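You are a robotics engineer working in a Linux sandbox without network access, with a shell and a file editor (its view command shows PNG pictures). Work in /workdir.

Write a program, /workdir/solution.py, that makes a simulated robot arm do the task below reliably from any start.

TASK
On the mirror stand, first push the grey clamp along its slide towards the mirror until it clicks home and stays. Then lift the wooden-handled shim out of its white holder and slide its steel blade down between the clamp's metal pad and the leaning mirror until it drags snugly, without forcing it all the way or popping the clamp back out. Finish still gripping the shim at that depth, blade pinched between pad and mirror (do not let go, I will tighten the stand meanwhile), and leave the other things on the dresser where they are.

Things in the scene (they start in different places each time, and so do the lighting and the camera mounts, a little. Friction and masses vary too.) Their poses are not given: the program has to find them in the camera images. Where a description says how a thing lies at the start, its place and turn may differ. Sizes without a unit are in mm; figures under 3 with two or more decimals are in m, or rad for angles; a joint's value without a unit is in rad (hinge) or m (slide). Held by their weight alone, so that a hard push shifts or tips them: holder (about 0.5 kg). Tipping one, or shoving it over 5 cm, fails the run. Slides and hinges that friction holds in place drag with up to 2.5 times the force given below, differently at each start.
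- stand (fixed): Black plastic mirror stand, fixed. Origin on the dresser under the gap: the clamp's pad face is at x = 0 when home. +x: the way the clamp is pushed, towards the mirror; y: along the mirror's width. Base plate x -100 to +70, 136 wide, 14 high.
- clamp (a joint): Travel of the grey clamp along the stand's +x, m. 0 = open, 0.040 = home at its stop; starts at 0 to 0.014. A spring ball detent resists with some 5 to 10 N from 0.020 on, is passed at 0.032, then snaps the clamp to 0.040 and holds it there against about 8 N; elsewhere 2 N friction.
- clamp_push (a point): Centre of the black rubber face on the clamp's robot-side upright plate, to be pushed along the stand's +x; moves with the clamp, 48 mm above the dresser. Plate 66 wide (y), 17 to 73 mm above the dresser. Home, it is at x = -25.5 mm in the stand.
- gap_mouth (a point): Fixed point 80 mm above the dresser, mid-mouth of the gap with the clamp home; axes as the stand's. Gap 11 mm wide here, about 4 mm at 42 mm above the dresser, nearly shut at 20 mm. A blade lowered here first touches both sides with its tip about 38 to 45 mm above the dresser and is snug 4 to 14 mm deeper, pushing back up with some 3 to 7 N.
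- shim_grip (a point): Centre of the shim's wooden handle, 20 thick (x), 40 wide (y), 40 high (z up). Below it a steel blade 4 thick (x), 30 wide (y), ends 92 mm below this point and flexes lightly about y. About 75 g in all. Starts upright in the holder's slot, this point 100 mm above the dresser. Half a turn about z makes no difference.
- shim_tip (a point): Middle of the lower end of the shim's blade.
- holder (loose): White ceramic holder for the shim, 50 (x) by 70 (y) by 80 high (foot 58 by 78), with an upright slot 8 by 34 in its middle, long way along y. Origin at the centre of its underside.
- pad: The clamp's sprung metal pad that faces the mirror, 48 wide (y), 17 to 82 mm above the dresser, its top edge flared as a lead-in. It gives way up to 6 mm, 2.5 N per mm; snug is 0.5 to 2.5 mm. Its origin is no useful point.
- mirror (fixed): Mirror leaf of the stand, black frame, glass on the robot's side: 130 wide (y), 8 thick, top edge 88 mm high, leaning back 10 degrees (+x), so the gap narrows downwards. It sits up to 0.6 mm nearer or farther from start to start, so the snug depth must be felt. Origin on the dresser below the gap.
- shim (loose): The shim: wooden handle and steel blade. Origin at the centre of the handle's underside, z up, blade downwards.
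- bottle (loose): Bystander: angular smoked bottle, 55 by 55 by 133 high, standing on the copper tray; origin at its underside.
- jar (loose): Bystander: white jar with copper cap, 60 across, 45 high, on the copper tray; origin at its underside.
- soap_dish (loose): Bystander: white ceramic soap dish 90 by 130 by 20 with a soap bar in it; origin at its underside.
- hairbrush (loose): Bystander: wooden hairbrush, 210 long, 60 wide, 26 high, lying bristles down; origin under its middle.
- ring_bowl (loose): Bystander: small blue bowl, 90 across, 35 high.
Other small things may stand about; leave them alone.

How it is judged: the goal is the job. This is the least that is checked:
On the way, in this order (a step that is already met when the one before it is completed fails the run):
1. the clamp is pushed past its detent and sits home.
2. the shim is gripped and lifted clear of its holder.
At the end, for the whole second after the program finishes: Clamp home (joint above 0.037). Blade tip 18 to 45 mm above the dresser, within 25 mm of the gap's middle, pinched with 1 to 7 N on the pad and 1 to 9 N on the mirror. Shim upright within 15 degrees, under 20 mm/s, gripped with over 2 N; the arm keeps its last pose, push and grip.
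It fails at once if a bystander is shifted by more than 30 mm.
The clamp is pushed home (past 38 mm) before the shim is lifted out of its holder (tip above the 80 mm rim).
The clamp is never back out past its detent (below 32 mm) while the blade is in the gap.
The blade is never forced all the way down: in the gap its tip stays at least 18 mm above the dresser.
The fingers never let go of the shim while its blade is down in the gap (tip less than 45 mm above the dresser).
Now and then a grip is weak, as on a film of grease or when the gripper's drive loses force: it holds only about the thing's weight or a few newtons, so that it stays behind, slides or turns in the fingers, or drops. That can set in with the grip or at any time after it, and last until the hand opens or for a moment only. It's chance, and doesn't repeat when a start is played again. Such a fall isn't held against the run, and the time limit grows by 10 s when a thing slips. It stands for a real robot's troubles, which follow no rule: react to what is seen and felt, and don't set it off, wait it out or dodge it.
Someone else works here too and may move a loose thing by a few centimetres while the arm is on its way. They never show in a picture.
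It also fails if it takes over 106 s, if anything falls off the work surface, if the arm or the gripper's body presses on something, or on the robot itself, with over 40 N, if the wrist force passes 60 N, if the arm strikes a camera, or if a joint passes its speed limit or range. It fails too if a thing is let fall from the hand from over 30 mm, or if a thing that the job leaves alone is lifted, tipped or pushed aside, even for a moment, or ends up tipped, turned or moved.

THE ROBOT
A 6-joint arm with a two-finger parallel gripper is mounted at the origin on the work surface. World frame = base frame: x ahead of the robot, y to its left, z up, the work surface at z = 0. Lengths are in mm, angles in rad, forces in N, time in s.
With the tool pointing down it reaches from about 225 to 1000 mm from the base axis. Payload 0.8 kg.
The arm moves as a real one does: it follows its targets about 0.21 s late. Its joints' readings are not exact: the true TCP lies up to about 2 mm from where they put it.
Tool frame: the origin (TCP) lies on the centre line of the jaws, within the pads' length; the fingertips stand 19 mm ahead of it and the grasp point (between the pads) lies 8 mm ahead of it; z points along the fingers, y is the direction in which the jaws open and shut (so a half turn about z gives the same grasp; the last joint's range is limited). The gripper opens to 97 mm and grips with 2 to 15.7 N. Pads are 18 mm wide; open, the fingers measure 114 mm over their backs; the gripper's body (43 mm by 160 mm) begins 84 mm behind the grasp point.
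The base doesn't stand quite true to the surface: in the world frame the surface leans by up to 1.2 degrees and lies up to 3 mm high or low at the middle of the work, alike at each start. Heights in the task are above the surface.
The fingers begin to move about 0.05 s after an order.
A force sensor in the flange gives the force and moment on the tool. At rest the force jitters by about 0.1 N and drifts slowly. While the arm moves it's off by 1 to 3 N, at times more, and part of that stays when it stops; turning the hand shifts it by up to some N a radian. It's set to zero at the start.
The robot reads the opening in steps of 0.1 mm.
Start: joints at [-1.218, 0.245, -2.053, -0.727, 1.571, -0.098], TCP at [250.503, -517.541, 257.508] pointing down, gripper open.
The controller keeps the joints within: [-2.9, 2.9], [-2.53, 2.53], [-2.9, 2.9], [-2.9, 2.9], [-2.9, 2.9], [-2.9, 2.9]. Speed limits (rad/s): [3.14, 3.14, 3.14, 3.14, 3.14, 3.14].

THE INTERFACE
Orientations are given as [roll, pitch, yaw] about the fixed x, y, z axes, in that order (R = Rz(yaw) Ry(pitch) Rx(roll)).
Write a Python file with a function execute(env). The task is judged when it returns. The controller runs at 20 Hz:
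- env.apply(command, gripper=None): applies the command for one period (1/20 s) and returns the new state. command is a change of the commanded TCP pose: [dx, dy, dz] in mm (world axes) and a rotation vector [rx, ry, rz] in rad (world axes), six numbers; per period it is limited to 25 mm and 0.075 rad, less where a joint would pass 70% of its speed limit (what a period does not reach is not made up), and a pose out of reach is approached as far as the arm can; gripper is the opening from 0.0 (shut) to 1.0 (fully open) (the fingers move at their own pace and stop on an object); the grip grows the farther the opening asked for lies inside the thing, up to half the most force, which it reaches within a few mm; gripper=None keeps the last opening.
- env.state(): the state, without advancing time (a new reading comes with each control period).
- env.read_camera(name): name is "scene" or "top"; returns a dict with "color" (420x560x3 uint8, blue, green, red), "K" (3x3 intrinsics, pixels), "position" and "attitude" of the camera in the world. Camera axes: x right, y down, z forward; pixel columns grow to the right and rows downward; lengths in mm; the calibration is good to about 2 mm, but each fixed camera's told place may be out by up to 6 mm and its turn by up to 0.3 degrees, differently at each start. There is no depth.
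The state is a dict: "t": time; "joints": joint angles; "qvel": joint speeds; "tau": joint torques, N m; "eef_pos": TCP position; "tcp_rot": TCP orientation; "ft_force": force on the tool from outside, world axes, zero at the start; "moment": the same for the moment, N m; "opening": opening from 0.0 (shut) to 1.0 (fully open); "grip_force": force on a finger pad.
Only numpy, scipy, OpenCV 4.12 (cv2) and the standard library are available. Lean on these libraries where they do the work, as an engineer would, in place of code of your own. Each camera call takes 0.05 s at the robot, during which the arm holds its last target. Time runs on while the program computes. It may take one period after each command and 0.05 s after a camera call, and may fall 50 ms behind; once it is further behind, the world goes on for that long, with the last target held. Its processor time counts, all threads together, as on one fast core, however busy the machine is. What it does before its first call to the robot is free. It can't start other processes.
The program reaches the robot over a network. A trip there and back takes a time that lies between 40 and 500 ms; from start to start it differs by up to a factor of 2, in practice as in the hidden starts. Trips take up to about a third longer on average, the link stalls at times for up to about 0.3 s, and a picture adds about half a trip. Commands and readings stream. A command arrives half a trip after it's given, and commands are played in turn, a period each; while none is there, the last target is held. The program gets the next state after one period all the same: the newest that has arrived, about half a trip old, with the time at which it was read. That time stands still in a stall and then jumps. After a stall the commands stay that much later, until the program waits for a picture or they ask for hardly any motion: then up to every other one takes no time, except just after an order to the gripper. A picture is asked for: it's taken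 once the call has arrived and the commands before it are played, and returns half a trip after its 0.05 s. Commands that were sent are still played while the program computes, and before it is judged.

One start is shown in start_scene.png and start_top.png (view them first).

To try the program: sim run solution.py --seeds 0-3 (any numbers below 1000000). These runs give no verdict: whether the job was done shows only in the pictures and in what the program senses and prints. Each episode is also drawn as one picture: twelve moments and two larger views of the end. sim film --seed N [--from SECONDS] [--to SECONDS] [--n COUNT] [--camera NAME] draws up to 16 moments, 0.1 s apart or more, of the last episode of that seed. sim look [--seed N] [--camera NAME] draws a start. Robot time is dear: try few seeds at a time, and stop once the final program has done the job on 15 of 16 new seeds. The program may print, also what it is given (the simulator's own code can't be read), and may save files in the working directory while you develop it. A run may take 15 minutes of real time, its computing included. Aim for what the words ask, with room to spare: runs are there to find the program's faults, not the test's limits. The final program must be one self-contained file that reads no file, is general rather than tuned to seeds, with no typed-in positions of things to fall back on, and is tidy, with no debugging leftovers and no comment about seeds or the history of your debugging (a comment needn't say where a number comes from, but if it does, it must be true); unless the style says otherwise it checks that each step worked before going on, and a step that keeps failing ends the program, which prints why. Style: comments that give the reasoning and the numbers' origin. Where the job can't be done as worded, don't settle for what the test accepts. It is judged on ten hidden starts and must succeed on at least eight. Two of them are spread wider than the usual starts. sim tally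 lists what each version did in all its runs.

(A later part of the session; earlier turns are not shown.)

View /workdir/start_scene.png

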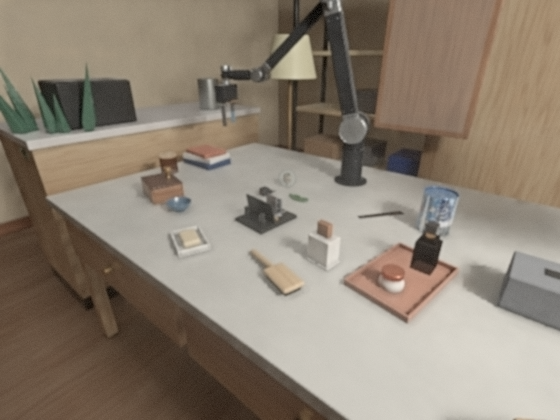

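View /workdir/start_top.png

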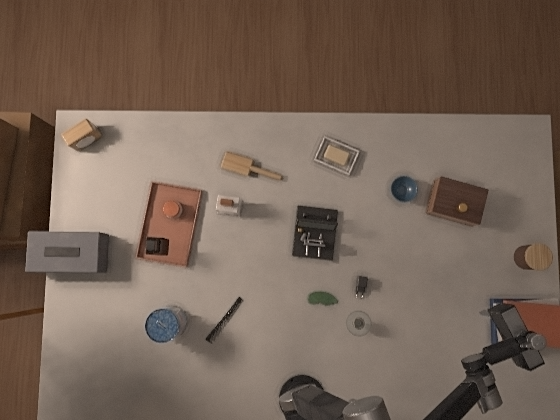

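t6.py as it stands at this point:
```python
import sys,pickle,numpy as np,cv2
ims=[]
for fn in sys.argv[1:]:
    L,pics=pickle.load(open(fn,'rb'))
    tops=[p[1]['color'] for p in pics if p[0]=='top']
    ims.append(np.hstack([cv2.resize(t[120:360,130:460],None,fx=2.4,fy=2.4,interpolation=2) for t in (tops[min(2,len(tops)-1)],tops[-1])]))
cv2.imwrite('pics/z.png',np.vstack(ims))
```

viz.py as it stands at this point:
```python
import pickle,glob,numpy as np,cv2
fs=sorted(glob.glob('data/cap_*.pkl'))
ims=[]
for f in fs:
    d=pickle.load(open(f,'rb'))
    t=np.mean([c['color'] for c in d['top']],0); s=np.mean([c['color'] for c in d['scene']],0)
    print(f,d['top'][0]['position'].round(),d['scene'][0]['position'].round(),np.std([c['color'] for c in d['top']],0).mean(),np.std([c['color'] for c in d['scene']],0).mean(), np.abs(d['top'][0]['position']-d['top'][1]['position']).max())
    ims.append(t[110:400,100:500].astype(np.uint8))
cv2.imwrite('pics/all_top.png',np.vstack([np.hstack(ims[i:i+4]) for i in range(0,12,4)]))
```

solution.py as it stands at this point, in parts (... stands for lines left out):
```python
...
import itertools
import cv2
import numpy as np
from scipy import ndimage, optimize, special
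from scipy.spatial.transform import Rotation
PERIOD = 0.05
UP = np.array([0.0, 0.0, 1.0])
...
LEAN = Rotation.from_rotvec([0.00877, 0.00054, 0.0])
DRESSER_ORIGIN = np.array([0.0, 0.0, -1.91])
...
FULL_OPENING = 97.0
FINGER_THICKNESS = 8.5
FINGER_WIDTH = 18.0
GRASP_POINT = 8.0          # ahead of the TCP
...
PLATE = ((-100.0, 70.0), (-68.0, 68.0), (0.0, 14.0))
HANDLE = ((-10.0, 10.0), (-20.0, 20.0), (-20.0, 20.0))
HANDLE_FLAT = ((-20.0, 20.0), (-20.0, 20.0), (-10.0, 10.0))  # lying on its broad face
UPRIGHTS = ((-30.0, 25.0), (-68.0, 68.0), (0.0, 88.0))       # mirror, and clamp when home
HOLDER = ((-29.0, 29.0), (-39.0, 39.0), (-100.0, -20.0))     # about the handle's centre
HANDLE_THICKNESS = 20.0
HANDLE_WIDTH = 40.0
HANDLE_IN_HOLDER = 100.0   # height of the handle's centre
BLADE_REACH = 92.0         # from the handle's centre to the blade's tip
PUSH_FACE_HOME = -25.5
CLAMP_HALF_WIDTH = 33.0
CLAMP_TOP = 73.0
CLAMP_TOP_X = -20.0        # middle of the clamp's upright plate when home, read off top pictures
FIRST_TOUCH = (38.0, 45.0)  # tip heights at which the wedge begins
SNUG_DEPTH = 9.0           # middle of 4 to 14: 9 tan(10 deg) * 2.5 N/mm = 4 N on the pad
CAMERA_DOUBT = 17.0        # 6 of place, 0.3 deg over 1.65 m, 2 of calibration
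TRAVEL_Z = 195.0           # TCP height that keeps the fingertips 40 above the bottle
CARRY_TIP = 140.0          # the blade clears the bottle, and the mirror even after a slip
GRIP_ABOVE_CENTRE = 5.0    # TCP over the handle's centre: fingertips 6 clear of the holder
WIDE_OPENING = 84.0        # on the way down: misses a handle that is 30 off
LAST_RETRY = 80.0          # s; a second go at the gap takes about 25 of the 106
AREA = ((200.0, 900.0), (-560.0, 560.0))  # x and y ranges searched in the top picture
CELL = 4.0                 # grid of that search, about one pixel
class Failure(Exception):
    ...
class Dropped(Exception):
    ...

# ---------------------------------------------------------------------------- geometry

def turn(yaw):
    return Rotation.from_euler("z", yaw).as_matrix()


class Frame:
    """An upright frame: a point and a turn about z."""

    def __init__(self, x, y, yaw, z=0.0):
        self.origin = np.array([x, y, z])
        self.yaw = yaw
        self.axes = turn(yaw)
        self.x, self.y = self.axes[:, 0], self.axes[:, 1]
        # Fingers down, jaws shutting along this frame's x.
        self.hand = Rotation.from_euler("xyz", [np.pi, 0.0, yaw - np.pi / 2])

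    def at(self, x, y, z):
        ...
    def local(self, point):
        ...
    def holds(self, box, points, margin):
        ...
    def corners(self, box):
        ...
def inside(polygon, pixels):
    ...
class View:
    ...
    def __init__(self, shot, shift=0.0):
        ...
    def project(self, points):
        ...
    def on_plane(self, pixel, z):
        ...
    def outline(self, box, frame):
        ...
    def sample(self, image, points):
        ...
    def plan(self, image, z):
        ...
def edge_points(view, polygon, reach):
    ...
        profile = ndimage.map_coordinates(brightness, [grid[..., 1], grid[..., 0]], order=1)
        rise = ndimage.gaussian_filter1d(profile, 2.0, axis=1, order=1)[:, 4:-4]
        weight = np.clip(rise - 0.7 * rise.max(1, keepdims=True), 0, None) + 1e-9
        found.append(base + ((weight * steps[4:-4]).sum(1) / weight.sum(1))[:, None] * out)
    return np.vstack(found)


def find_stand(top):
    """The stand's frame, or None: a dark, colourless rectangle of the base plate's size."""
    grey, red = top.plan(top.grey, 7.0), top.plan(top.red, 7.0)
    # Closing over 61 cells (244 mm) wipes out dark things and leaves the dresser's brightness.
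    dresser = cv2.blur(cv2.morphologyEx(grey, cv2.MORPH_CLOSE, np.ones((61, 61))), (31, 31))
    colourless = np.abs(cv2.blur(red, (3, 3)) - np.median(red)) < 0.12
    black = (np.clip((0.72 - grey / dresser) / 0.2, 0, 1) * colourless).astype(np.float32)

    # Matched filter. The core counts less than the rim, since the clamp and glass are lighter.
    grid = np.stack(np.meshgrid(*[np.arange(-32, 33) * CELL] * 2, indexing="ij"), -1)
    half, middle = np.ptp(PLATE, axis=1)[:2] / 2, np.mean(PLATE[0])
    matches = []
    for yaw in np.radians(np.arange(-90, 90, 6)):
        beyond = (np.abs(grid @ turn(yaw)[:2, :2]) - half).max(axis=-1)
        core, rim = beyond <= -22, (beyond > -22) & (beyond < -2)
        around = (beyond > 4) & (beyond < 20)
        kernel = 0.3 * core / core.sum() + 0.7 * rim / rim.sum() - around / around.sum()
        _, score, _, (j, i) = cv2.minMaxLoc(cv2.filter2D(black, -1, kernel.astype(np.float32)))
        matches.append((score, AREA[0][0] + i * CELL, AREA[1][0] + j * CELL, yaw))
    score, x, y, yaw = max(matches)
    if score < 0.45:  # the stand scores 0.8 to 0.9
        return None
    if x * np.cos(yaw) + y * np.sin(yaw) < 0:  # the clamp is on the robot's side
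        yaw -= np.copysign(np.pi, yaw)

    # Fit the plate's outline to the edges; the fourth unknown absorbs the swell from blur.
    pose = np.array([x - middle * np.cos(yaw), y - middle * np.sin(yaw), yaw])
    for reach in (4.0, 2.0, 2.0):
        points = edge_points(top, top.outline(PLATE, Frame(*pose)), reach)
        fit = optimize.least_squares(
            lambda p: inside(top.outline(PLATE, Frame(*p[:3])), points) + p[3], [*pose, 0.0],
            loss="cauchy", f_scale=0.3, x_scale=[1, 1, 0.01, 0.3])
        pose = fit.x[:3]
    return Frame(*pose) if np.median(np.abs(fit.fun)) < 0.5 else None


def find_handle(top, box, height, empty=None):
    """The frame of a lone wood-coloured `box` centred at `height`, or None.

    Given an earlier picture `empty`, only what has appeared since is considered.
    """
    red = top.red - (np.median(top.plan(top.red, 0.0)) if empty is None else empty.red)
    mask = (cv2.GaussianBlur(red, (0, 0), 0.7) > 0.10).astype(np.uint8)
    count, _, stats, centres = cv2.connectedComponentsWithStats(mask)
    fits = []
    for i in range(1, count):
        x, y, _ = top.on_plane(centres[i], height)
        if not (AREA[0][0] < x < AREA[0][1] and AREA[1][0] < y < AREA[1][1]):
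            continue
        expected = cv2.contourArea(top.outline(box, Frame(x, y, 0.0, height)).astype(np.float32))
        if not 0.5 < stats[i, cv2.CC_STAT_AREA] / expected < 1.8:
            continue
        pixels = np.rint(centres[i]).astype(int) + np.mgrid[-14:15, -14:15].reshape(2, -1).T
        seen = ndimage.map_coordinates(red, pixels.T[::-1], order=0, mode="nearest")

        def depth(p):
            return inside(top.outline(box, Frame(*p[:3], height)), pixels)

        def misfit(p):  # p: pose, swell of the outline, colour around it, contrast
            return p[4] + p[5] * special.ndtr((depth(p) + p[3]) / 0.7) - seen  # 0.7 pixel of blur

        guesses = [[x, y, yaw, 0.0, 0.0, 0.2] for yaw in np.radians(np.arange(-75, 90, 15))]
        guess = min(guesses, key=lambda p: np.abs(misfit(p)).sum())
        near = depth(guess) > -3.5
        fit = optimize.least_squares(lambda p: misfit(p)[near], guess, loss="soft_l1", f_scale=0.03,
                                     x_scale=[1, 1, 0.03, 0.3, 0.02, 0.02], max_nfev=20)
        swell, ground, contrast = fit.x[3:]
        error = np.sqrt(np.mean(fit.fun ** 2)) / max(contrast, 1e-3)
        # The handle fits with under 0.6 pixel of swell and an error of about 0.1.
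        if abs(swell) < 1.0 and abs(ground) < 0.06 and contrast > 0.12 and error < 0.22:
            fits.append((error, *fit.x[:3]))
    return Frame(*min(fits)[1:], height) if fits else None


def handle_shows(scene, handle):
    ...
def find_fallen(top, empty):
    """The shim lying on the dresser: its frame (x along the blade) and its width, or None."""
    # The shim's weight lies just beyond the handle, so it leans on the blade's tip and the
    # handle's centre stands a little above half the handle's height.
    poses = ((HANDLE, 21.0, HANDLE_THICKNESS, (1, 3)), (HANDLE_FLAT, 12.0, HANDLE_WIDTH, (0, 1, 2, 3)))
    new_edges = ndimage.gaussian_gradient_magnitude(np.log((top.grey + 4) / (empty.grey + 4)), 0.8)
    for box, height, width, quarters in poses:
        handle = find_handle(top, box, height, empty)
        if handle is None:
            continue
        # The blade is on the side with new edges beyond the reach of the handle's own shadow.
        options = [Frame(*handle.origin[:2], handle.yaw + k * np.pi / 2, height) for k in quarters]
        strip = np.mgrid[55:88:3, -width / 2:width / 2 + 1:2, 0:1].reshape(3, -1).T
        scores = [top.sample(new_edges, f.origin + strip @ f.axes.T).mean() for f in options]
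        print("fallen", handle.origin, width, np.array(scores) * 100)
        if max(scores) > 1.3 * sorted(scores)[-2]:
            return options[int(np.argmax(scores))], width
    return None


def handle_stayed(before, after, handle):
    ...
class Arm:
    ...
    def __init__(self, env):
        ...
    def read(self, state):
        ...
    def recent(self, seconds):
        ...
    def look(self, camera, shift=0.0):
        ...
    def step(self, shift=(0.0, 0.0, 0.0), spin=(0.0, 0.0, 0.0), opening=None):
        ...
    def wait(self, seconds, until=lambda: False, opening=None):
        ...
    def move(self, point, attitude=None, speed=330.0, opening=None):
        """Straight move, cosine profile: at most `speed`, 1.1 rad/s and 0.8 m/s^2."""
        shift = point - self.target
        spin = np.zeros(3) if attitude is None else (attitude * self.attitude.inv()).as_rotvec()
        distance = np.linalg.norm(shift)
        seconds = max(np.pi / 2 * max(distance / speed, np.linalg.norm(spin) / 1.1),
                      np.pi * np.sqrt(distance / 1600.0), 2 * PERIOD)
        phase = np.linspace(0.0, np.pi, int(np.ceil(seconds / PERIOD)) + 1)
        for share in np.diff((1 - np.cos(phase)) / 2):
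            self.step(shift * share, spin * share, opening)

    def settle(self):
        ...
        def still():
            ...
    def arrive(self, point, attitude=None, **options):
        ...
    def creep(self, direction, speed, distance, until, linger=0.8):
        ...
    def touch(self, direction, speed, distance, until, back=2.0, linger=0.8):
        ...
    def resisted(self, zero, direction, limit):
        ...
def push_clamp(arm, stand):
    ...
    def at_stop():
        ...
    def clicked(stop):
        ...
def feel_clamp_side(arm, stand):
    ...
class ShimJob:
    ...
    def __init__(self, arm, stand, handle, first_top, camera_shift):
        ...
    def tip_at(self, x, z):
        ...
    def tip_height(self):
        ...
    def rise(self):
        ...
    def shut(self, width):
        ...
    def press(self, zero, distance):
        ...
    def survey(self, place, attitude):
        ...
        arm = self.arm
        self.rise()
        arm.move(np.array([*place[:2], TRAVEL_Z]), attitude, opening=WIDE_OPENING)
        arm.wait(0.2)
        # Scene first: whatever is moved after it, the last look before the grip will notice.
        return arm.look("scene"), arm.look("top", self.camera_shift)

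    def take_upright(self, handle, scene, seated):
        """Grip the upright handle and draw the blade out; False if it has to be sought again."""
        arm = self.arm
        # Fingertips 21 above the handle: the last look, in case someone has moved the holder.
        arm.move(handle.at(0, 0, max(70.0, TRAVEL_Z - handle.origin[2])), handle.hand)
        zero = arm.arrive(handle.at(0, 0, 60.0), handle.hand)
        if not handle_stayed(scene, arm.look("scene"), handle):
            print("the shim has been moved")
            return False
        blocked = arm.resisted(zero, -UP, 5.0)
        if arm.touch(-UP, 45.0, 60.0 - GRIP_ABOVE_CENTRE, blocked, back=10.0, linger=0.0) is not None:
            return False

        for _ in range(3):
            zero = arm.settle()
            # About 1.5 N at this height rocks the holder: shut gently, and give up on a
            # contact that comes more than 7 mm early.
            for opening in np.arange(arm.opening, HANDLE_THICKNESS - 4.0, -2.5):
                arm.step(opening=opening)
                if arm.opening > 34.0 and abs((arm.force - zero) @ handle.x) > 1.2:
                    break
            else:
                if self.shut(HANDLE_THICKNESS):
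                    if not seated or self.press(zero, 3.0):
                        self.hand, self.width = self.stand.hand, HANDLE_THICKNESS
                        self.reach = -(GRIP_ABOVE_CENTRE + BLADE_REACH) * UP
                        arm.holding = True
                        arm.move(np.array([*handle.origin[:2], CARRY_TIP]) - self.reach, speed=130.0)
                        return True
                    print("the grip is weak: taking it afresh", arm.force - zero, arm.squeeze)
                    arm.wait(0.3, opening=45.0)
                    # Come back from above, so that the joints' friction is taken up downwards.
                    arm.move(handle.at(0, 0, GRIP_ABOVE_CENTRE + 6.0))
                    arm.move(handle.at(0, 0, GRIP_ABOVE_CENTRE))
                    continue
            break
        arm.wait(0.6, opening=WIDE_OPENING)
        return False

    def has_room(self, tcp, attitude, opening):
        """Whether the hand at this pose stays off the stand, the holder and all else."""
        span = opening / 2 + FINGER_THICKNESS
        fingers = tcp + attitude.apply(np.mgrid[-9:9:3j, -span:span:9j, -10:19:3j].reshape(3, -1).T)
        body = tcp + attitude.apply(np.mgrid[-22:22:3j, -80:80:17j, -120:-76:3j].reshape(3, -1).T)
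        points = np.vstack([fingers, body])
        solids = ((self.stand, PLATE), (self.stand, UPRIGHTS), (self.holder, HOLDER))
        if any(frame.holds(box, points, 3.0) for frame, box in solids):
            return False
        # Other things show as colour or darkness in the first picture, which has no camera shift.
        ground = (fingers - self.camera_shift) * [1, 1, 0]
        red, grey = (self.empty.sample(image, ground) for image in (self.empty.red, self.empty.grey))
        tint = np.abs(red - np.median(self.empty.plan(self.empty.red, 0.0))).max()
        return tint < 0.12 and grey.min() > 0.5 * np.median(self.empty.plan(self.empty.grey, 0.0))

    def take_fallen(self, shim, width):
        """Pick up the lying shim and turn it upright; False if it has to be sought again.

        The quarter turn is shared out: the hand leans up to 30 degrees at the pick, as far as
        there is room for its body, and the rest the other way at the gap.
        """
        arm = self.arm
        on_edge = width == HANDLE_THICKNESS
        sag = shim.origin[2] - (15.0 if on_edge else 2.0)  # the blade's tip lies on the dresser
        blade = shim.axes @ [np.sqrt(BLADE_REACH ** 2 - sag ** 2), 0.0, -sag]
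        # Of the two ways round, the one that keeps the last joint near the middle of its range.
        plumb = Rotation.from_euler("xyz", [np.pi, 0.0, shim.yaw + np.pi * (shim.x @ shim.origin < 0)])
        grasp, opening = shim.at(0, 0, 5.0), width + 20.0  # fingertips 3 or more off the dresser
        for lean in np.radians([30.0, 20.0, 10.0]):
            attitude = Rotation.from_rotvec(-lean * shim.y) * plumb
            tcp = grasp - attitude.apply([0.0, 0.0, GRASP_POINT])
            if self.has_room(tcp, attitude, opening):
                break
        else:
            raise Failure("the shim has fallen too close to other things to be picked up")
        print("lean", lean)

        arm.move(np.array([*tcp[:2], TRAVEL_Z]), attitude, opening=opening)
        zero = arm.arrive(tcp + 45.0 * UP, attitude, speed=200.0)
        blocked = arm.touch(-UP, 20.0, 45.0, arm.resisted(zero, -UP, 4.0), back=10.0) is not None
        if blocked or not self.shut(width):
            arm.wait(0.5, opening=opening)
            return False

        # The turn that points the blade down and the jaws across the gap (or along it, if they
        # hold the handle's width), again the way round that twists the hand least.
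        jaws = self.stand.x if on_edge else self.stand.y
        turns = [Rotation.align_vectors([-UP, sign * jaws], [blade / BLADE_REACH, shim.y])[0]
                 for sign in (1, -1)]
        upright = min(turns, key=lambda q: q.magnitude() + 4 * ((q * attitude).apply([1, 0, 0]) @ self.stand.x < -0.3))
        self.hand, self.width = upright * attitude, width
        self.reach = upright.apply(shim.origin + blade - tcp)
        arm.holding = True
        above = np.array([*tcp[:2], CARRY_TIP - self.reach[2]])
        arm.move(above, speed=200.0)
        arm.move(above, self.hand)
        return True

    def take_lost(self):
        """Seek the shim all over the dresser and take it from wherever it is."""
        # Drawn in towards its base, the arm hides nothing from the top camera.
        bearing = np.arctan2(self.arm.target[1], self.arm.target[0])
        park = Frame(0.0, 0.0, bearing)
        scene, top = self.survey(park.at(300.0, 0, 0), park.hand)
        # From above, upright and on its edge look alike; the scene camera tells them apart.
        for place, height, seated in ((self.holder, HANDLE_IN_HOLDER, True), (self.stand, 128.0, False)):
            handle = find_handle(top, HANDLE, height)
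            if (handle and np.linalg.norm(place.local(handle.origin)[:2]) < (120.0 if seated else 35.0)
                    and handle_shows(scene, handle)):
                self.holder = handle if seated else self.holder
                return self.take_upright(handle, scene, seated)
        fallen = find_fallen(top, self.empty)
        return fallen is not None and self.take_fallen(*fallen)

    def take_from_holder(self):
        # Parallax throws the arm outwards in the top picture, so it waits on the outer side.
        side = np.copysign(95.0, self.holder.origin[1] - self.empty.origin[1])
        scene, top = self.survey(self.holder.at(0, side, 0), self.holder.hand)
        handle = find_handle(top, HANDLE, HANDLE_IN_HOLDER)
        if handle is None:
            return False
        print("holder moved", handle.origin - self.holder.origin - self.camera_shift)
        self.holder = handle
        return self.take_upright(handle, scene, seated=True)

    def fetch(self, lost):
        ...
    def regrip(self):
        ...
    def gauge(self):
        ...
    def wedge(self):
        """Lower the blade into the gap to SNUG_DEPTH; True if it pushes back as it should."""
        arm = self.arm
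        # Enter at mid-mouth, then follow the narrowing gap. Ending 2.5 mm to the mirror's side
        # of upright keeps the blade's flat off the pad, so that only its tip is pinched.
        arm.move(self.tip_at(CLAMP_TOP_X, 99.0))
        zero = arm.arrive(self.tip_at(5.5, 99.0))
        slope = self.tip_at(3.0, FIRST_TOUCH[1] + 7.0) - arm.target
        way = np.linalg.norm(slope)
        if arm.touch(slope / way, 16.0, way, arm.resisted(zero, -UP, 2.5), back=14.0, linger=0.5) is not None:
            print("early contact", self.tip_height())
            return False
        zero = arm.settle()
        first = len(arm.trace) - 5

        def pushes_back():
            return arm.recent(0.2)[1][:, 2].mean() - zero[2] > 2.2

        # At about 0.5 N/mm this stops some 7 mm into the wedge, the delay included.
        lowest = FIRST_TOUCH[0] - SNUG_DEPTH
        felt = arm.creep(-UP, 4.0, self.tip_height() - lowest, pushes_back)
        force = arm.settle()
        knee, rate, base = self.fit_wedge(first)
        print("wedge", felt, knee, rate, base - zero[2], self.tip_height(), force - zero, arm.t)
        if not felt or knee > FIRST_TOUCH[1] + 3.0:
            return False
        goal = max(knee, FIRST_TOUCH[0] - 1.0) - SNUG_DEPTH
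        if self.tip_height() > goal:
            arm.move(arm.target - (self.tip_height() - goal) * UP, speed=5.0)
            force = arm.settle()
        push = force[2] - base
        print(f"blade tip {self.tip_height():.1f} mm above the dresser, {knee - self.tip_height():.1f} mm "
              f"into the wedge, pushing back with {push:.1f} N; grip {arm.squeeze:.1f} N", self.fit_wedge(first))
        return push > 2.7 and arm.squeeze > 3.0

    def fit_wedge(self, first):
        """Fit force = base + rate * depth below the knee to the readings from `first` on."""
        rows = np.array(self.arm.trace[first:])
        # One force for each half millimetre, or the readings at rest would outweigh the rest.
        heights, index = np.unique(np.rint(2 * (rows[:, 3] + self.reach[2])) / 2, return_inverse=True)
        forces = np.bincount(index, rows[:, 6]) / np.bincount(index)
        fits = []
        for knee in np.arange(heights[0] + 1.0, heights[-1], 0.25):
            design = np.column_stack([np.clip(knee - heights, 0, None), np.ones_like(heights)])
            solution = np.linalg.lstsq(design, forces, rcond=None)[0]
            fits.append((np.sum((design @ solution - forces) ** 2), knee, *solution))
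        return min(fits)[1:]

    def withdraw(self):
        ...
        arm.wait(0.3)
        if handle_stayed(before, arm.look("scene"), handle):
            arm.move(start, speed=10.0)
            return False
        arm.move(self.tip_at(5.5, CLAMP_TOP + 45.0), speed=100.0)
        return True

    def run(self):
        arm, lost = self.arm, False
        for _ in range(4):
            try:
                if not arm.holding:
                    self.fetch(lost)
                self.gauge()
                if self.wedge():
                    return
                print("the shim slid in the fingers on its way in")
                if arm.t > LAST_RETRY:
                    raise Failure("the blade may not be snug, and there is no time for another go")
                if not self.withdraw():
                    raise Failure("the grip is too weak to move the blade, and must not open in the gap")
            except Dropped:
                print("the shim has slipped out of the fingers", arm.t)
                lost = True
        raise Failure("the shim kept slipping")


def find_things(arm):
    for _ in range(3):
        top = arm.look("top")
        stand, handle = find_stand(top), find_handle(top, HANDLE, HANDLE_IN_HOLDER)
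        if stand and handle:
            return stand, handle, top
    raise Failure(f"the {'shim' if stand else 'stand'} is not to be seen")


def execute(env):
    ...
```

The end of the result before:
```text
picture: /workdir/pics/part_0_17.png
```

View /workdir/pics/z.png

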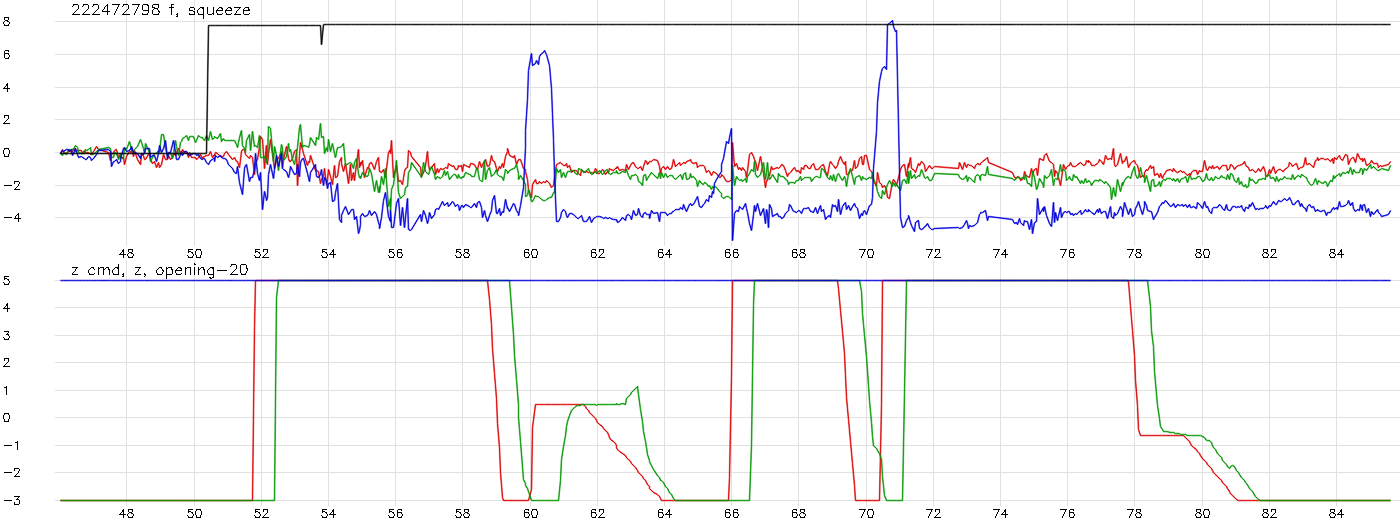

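```bash
cd /workdir; sim film --seed 17 --from 50.5 --to 59 --n 6 --camera scene; python3 -c "
import cv2,glob,os
f=max(glob.glob('pics/part*17*.png'),key=os.path.getmtime);im=cv2.imread(f);print(f,im.shape)
import pickle,numpy as np
G={};exec(open('solution.py').read(),G)
L,pics=pickle.load(open('data/run_222472798.pkl','rb'));o=[]
for n,sh,s in pics:
    print(n,s['t'])
    if n=='scene' and s['t']>38:
        v=G['View'](sh);c=s['eef_pos']-[0,0,40] if s['t']>45 else [633,-19,10];o.append(cv2.resize(cv2.getRectSubPix(sh['color'],(60,80),tuple(v.project(c))),None,fx=7,fy=7,interpolation=2))
cv2.imwrite('pics/z.png',np.hstack(o))
"
```

View /workdir/pics/z.png

```text
picture: /workdir/pics/part_1_17.png
pics/part_1_17.png (600, 1200, 3)
top 0.4167
scene 24.7667
top 25.35
scene 28.725
scene 41.475
top 42.075
scene 72.6917
scene 74.3
scene 86.2083
top 86.8167
```

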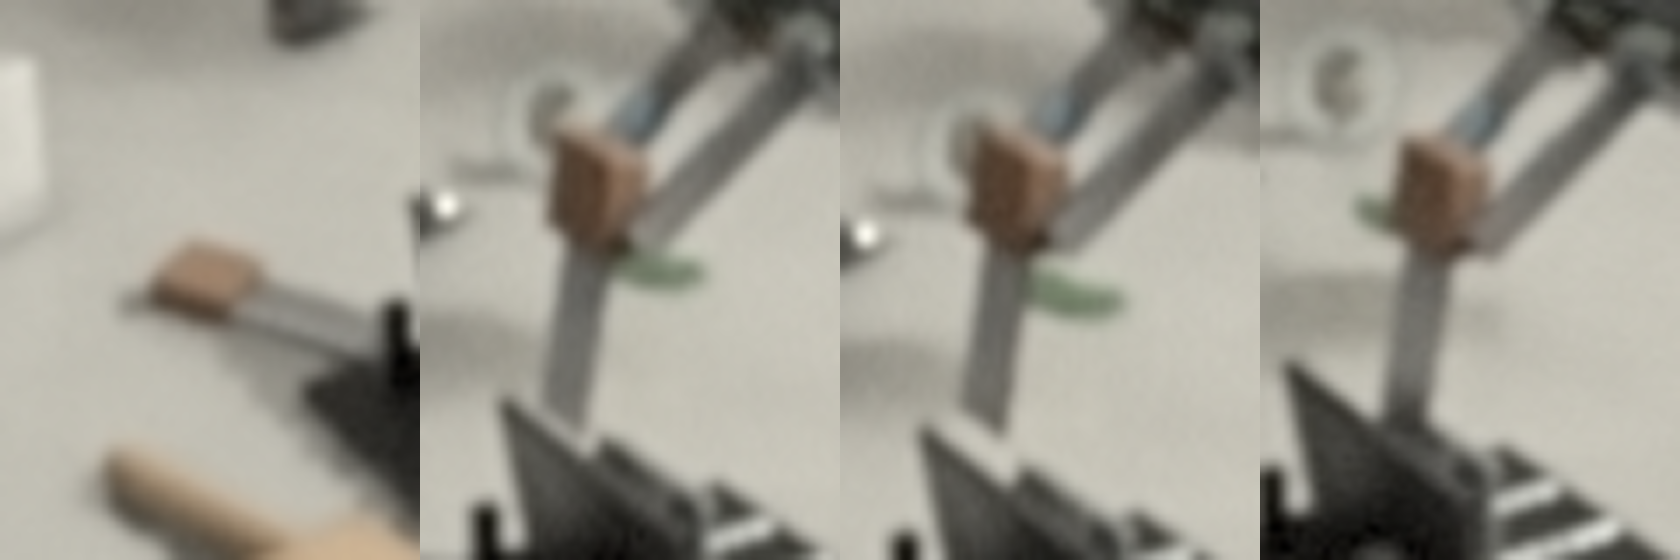

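```bash
cd /workdir; python3 - <<'E'
s=open('solution.py').read()
a="        grasp, opening = shim.at(0, 0, 5.0), width + 20.0  # fingertips 3 or more off the dresser\n"
assert a in s
s=s.replace(a,"""        # At the handle's blade end, so that the steel's weight has less lever to turn it in the
        # fingers, and with the fingertips about 2 off the dresser if the shim lies flat.
        grasp, opening = shim.at(11.0, 0, 4.0), width + 20.0
""")
open('solution.py','w').write(s)
E
sim run dev.py --seeds 17 | grep -v -e drawn -e trim
echo '{"fn":"fetch","z":215,"delay":0.2,"len":99,"opening":19.8}' > inj.json; sim run dev.py --seeds 19 | grep -v -e drawn -e trim
echo '{"fn":"wedge","delay":2.0,"len":99,"opening":19.9}' > inj.json; sim run dev.py --seeds 20 | grep -v -e drawn -e trim
```

```text
seed 17: ran (78.45 s, 0.19 s of it while the program computed)
  peaks (forces smoothed over 0.04 s; joint_speed as a share of its limit): {'wrist_N': 23.4, 'joint_speed': 0.45}
  printed:
    clamp home; the top camera was off by [ 8.9 -8.4] mm
    holder moved [ 0.03 -0.11  0.  ]
    INJECT 37.775 [ 639.81 -124.74  235.8 ]
    the shim has slipped out of the fingers 38.75
    fallen [641.76 -60.37  12.  ] 40.0 [0.5  0.56 5.12 0.57]
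    lean 0.5235987755982988
    gauge False True 0.7914879131179589 7.844631224870682 63.7833
    wedge True 45.75 0.3626123948457061 -0.2795224068520734 35.138825080531404 [0.05 0.43 4.  ] 75.6083
    blade tip 35.1 mm above the dresser, 10.6 mm into the wedge, pushing back with 4.3 N; grip 7.8 N (np.float64(45.75), np.float64(0.3626123948457061), np.float64(-1.6312692404043885))
    done: the shim is snug and held
    /workdir/data/run_222599210.pkl
1 run
seed 19: ran (55.37 s, 0.09 s of it while the program computed)
  peaks (forces smoothed over 0.04 s; joint_speed as a share of its limit): {'wrist_N': 26.15, 'joint_speed': 0.4}
  printed:
    clamp home; the top camera was off by [-7.6 -6.7] mm
    holder moved [-0.42 -0.8   0.  ]
    INJECT 29.7667 [478.47  57.28 232.42]
    gauge False True -0.19184852226301818 7.849275916814804 39.0917
    wedge True 39.5 0.47498308433227837 -0.4431746104643132 31.307373945820686 [-0.38 -1.21  3.35] 51.5917
    blade tip 30.3 mm above the dresser, 9.2 mm into the wedge, pushing back with 4.5 N; grip 7.9 N (np.float64(39.5), np.float64(0.4739636185212975), np.float64(-0.9108286113063524))
    done: the shim is snug and held
    /workdir/data/run_222648801.pkl
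1 run
seed 20: ran (59.84 s, 0.11 s of it while the program computed)
  peaks (forces smoothed over 0.04 s; joint_speed as a share of its limit): {'wrist_N': 23.18, 'joint_speed': 0.31}
  printed:
    clamp home; the top camera was off by [2.  6.2] mm
    holder moved [0.29 0.16 0.  ]
    gauge False True -0.11572435308220297 7.845698297023773 44.9583
    INJECT 46.9333 [ 571.8  -204.11  191.88]
    wedge True 42.75 0.41939657557645754 -0.1412836311570833 34.53071661208601 [0.23 0.13 3.2 ] 56.3833
    blade tip 33.5 mm above the dresser, 9.2 mm into the wedge, pushing back with 4.1 N; grip 6.7 N (np.float64(42.75), np.float64(0.42343844138259934), np.float64(-0.52226600607901))
    done: the shim is snug and held
    /workdir/data/run_222703187.pkl
1 run
```

```bash
cd /workdir; 
echo '{"fn":"press","z":150,"delay":1.0,"len":99,"opening":20.6}' > inj.json; sim run dev.py --seeds 21 | grep -v -e drawn -e trim
echo '{"fn":"wedge","delay":7.0,"len":4.5,"opening":20.6}' > inj.json; sim run dev.py --seeds 22 | grep -v -e drawn -e trim
echo '{"fn":"gauge","delay":0.3,"len":0.05,"opening":21}' > inj.json; sim run dev.py --seeds 23 | grep -v -e drawn -e trim
```

```text
seed 21: ran (65.32 s, 0.12 s of it while the program computed)
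  peaks (forces smoothed over 0.04 s; joint_speed as a share of its limit): {'wrist_N': 26.87, 'joint_speed': 0.33}
  printed:
    clamp home; the top camera was off by [-5.5 -9.8] mm
    holder moved [-0.04 -0.29  0.  ]
    INJECT 37.6333 [658.75 168.37 171.4 ]
    gauge False False -4.3212631832422685 0.004326457710703835 42.7833
    the shim has slid in the fingers: gripping it afresh
    gauge False True 0.5576115564846134 7.835660129785538 50.1333
    wedge True 41.5 0.4378028729272539 -0.045125899177218654 33.21671552989234 [ 0.62 -0.43  3.74] 61.85
    blade tip 32.0 mm above the dresser, 9.5 mm into the wedge, pushing back with 4.6 N; grip 7.9 N (np.float64(41.25), np.float64(0.46289621020885113), np.float64(-0.3225926874980887))
    done: the shim is snug and held
    /workdir/data/run_222776601.pkl
1 run
seed 22: ran (60.5 s, 0.18 s of it while the program computed)
  peaks (forces smoothed over 0.04 s; joint_speed as a share of its limit): {'wrist_N': 29.1, 'joint_speed': 0.27}
  printed:
    clamp home; the top camera was off by [2.3 0.6] mm
    holder moved [-0.04  0.34  0.  ]
    gauge False True -0.07829778889932304 7.845405489206314 43.4583
    INJECT 50.475 [ 588.45 -127.99  145.46]
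    wedge True 34.5 0.9388370337108711 1.071014793003356 30.167960089383527 [ 1.09 -0.15  4.81] 56.5
    blade tip 28.0 mm above the dresser, 6.5 mm into the wedge, pushing back with 5.2 N; grip 7.8 N (np.float64(34.75), np.float64(0.8094076104678954), np.float64(0.5480533611633436))
    done: the shim is snug and held
    /workdir/data/run_222833699.pkl
1 run
seed 23: ran (69.35 s, 0.12 s of it while the program computed)
  peaks (forces smoothed over 0.04 s; joint_speed as a share of its limit): {'wrist_N': 27.2, 'joint_speed': 0.38}
  printed:
    clamp home; the top camera was off by [ 0.6 -0.1] mm
    holder moved [-0.05 -0.46  0.  ]
    INJECT 35.1 [498.47  89.92 239.67]
    gauge True True 9.248921918434984 7.850133329629898 47.4083
    the shim has slid in the fingers: gripping it afresh
    gauge True True 1.151188180242525 7.8499603271484375 53.8667
    wedge True 41.75 0.5122181829927737 -0.1640472465866869 34.34382591911755 [0.24 0.18 3.67] 65.4417
    blade tip 32.6 mm above the dresser, 9.1 mm into the wedge, pushing back with 4.8 N; grip 7.9 N (np.float64(41.75), np.float64(0.5135798265569024), np.float64(-0.7225454253937944))
    done: the shim is snug and held
    /workdir/data/run_222898657.pkl
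1 run
```

```bash
cd /workdir; python3 - <<'E'
import re
s=open('solution.py').read()
def between(a,b,new):
    global s
    i=s.index(a); j=s.index(b,i) if b else len(s); s=s[:i]+new+s[j:]
def rep(a,b):
    global s
    assert a in s,a
    s=s.replace(a,b)
for tag in ('"fallen"','"   trim"','"lean"','"holder moved"','"gauge"','"early contact"','"wedge"'):
    s,n=re.subn(r' *print\('+tag+r'.*\n','',s); assert n==1,tag
rep('''print("the shim has slipped out of the fingers", arm.t)''','''print("the shim has slipped out of the fingers")''')
rep('''class Frame:''','''def bearing(point):
    return np.arctan2(point[1], point[0])


def twist(point, attitude):
    """Roughly the last joint's angle (range 2.9 either way) with the hand at this pose."""
    return (bearing(point) - bearing(attitude.apply([1.0, 0.0, 0.0])) + np.pi) % (2 * np.pi) - np.pi


class Frame:''')
rep('''        # Fingers down, jaws shutting along this frame's x.
        self.hand = Rotation.from_euler("xyz", [np.pi, 0.0, yaw - np.pi / 2])
''','''
    @property
    def hand(self):
        """Fingers down, jaws shutting along x; half a turn round if the last joint needs it."""
        hand = Rotation.from_euler("xyz", [np.pi, 0.0, self.yaw - np.pi / 2])
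        return hand if abs(twist(self.origin, hand)) < 2.65 else hand * Rotation.from_euler("z", np.pi)
''')
rep('''        distance = np.linalg.norm(shift)
''','''        if abs(twist(self.target, self.attitude) + bearing(point) - bearing(self.target) - spin[2]) > np.pi:
            spin *= 1 - 2 * np.pi / max(np.linalg.norm(spin), 1e-6)  # the short way crosses the joint's stop
        distance = np.linalg.norm(shift)
''')
rep("if score < 0.45:  # the stand scores 0.8 to 0.9","if score < 0.25:  # the stand scores 0.8 to 0.9; the fit below is the finer test")
between("    def take_upright","    def has_room",'''    def close_on(self, handle, zero):
        """Shut the fingers gently on the upright handle; False if it is not between them."""
        arm = self.arm
        for opening in np.arange(arm.opening, HANDLE_THICKNESS - 4.0, -2.5):
            arm.step(opening=opening)
            # About 1.5 N at this height rocks the holder: give up on a contact over 7 mm early.
            if arm.opening > HANDLE_THICKNESS + 14.0 and abs((arm.force - zero) @ handle.x) > 1.2:
                return False
        return self.shut(HANDLE_THICKNESS)

    def take_upright(self, handle, scene, seated):
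        """Grip the upright handle and draw the blade out; False if it has to be sought again.

        `seated`: the handle sits on the holder, so the grip can be tried by pressing it down.
        """
        arm = self.arm
        arm.move(np.array([*handle.origin[:2], TRAVEL_Z]), handle.hand)
        # Fingertips 21 above the handle: the last look, in case someone has moved the holder.
        zero = arm.arrive(handle.at(0, 0, 60.0), handle.hand)
        if not handle_stayed(scene, arm.look("scene"), handle):
            print("the shim has been moved")
            return False
        blocked = arm.resisted(zero, -UP, 5.0)
        if arm.touch(-UP, 45.0, 60.0 - GRIP_ABOVE_CENTRE, blocked, back=10.0, linger=0.0) is not None:
            return False

        for _ in range(3):
            zero = arm.settle()
            if not self.close_on(handle, zero):
                print("the handle is not where it was seen")
                break
            if not seated or self.press(zero, 3.0):
                self.hand, self.width = self.stand.hand, HANDLE_THICKNESS
                self.reach = -(GRIP_ABOVE_CENTRE + BLADE_REACH) * UP
                arm.holding = True
                arm.move(np.array([*handle.origin[:2], CARRY_TIP]) - self.reach, speed=130.0)
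                return True
            print("the grip is weak: taking it afresh")
            arm.wait(0.3, opening=45.0)
            # Come back from above, so that the joints' friction is taken up downwards again.
            arm.move(handle.at(0, 0, GRIP_ABOVE_CENTRE + 6.0))
            arm.move(handle.at(0, 0, GRIP_ABOVE_CENTRE))
        arm.wait(0.6, opening=WIDE_OPENING)
        return False

''')
rep('''        upright = min(turns, key=lambda q: q.magnitude() + 4 * ((q * attitude).apply([1, 0, 0]) @ self.stand.x < -0.3))
''','''        within_range = [q for q in turns if abs(twist(self.stand.origin, q * attitude)) < 2.3]
        upright = min(within_range or turns, key=Rotation.magnitude)
''')
rep("hold the handle's width), again the way round that twists the hand least.","hold the handle's width); of the two ways round, the shorter that the last joint allows.")
rep('''        bearing = np.arctan2(self.arm.target[1], self.arm.target[0])
        park = Frame(0.0, 0.0, bearing)
        scene, top = self.survey(park.at(300.0, 0, 0), park.hand)
''','''        heading = bearing(self.arm.target)
        park = Frame(300.0 * np.cos(heading), 300.0 * np.sin(heading), heading)
        scene, top = self.survey(park.origin, park.hand)
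''')
rep('''        for place, height, seated in ((self.holder, HANDLE_IN_HOLDER, True), (self.stand, 128.0, False)):
            handle = find_handle(top, HANDLE, height)
            if (handle and np.linalg.norm(place.local(handle.origin)[:2]) < (120.0 if seated else 35.0)
                    and handle_shows(scene, handle)):
''','''        in_gap = (self.stand, 35.0, FIRST_TOUCH[0] + BLADE_REACH, False)
        in_holder = (self.holder, 120.0, HANDLE_IN_HOLDER, True)
        for place, radius, height, seated in (in_gap, in_holder):
            handle = find_handle(top, HANDLE, height)
            if handle and np.hypot(*place.local(handle.origin)[:2]) < radius and handle_shows(scene, handle):
''')
rep('''    def take_from_holder(self):
''','''    def take_from_holder(self):
        """Take a fresh look at the holder from close by, and take the shim out of it."""
''')
rep("np.copysign(95.0,","np.copysign(105.0,")
rep("self.survey(self.holder.at(0, side, 0), self.holder.hand)","self.survey(self.holder.origin + [0.0, side, 0.0], self.holder.hand)")
between("        # At about 0.5 N/mm this stops","    def fit_wedge",'''        # The wedge pushes back with 0.4 to 0.8 N per mm (measured), so with the delay this
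        # stops 5 to 8 mm in: far enough to fit the knee, and still short of SNUG_DEPTH.
        felt = arm.creep(-UP, 4.0, self.tip_height() - (FIRST_TOUCH[0] - SNUG_DEPTH), pushes_back(2.2))
        force = arm.settle()
        knee, base = self.fit_wedge(first)
        if not felt or knee > FIRST_TOUCH[1] + 3.0:
            return False
        # The force has the last word: 5 N is snug even if a slip has misled the fit.
        rest = self.tip_height() - (max(knee, FIRST_TOUCH[0] - 1.0) - SNUG_DEPTH)
        if rest > 0.3 and force[2] - zero[2] < 5.0:
            arm.creep(-UP, 2.5, rest, pushes_back(5.0), linger=0.0)
            force = arm.settle()
        push = force[2] - base
        print(f"blade tip {self.tip_height():.1f} mm above the dresser, {knee - self.tip_height():.1f} mm "
              f"into the wedge, pushing back with {push:.1f} N; grip {arm.squeeze:.1f} N")
        return push > 2.7 and arm.squeeze > 3.0

''')
rep('''        def pushes_back():
            return arm.recent(0.2)[1][:, 2].mean() - zero[2] > 2.2
''','''        def pushes_back(limit):
            return lambda: arm.recent(0.2)[1][:, 2].mean() - zero[2] > limit
''')
rep('''"""Fit force = base + rate * depth below the knee to the readings from `first` on."""''','''"""Fit force = base + rate * depth below a knee to the readings from `first` on.

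        Returns the tip's height at the knee, and the base.
        """''')
rep('''            fits.append((np.sum((design @ solution - forces) ** 2), knee, *solution))
''','''            fits.append((np.sum((design @ solution - forces) ** 2), knee, solution[1]))
''')
rep("for knee in np.arange(heights[0] + 1.0, heights[-1], 0.25):","for knee in np.arange(heights[0], heights[-1] + 0.1, 0.25):")
rep("# Enter at mid-mouth, then follow the narrowing gap. Ending 2.5 mm to the mirror's side\n        # of upright keeps","# Enter at mid-mouth, then follow the narrowing gap. The handle ends 2.5 mm to the mirror's\n        # side of the tip, which keeps")
rep('''which keeps the blade's flat off the pad, so that only its tip is pinched.''','''which keeps the blade's flat off the pad: only the tip is pinched.''')
rep('''        if arm.touch(slope / way, 16.0, way, arm.resisted(zero, -UP, 2.5), back=14.0, linger=0.5) is not None:
            return False
''','''        early = arm.resisted(zero, -UP, 2.5)
        if arm.touch(slope / way, 16.0, way, early, back=14.0, linger=0.5) is not None:
            return False
''')
rep('''print("the shim slid in the fingers on its way in")''','''print("the blade did not wedge as it should: it has slid in the fingers")''')
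rep('''    def run(self):
''','''    def run(self):
        """Returns with the shim snug and held, or raises Failure."""
''')
open('solution.py','w').write(s)
E
mkdir -p looks; for s in $(seq 100 179); do f=$(sim look --seed $s --camera top | cut -d' ' -f2); mv $f looks/$s.png; done
cat > t8.py <<'E'
import pickle,glob,numpy as np,cv2
np.set_printoptions(precision=0,suppress=True,linewidth=200)
G={};exec(open('solution.py').read(),G)
sh=pickle.load(open(sorted(glob.glob('data/cap_*'))[2],'rb'))['top'][0]
R=[];tiles=[]
for f in sorted(glob.glob('looks/*.png')):
    im=cv2.imread(f);v=G['View'](dict(sh,color=im));S=G['find_stand'](v);H=G['find_handle'](v,G['HANDLE'],100.)
    if not(S and H): print('MISS',f,S,H);continue
    R.append([*S.origin[:2],np.degrees(S.yaw),*H.origin[:2],np.degrees(H.yaw),np.linalg.norm((S.origin-H.origin)[:2]),57.3*G['twist'](S.origin,S.hand),57.3*G['twist'](H.origin,H.hand)])
    t=[]
    for F,b,h in((S,G['PLATE'],40),(H,G['HANDLE'],16)):
        o=v.outline(b,F);c=o.mean(0).round();k=80/(2*h);p=cv2.resize(cv2.getRectSubPix(im,(2*h,2*h),tuple(c-.5)),None,fx=k,fy=k)
        cv2.polylines(p,[((o-c+h+.5)*k-.5).round().astype(np.int32)],True,(0,255,0));t.append(p)
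    tiles.append(np.hstack(t))
R=np.array(R);print(len(R),R.min(0),R.max(0))
tiles+=[0*tiles[0]]*(80-len(tiles));cv2.imwrite('pics/z.png',np.vstack([np.hstack(tiles[i:i+8]) for i in range(0,80,8)]))
E
python3 t8.py
```

View /workdir/pics/z.png

```text
MISS looks/177.png <Frame object at 0x7f47598e4280> None
79 [ 430. -254.  -19.  417. -248.  -28.  156.   51.   41.] [689. 301.  21. 688. 274.  30. 504. 135. 132.]
```

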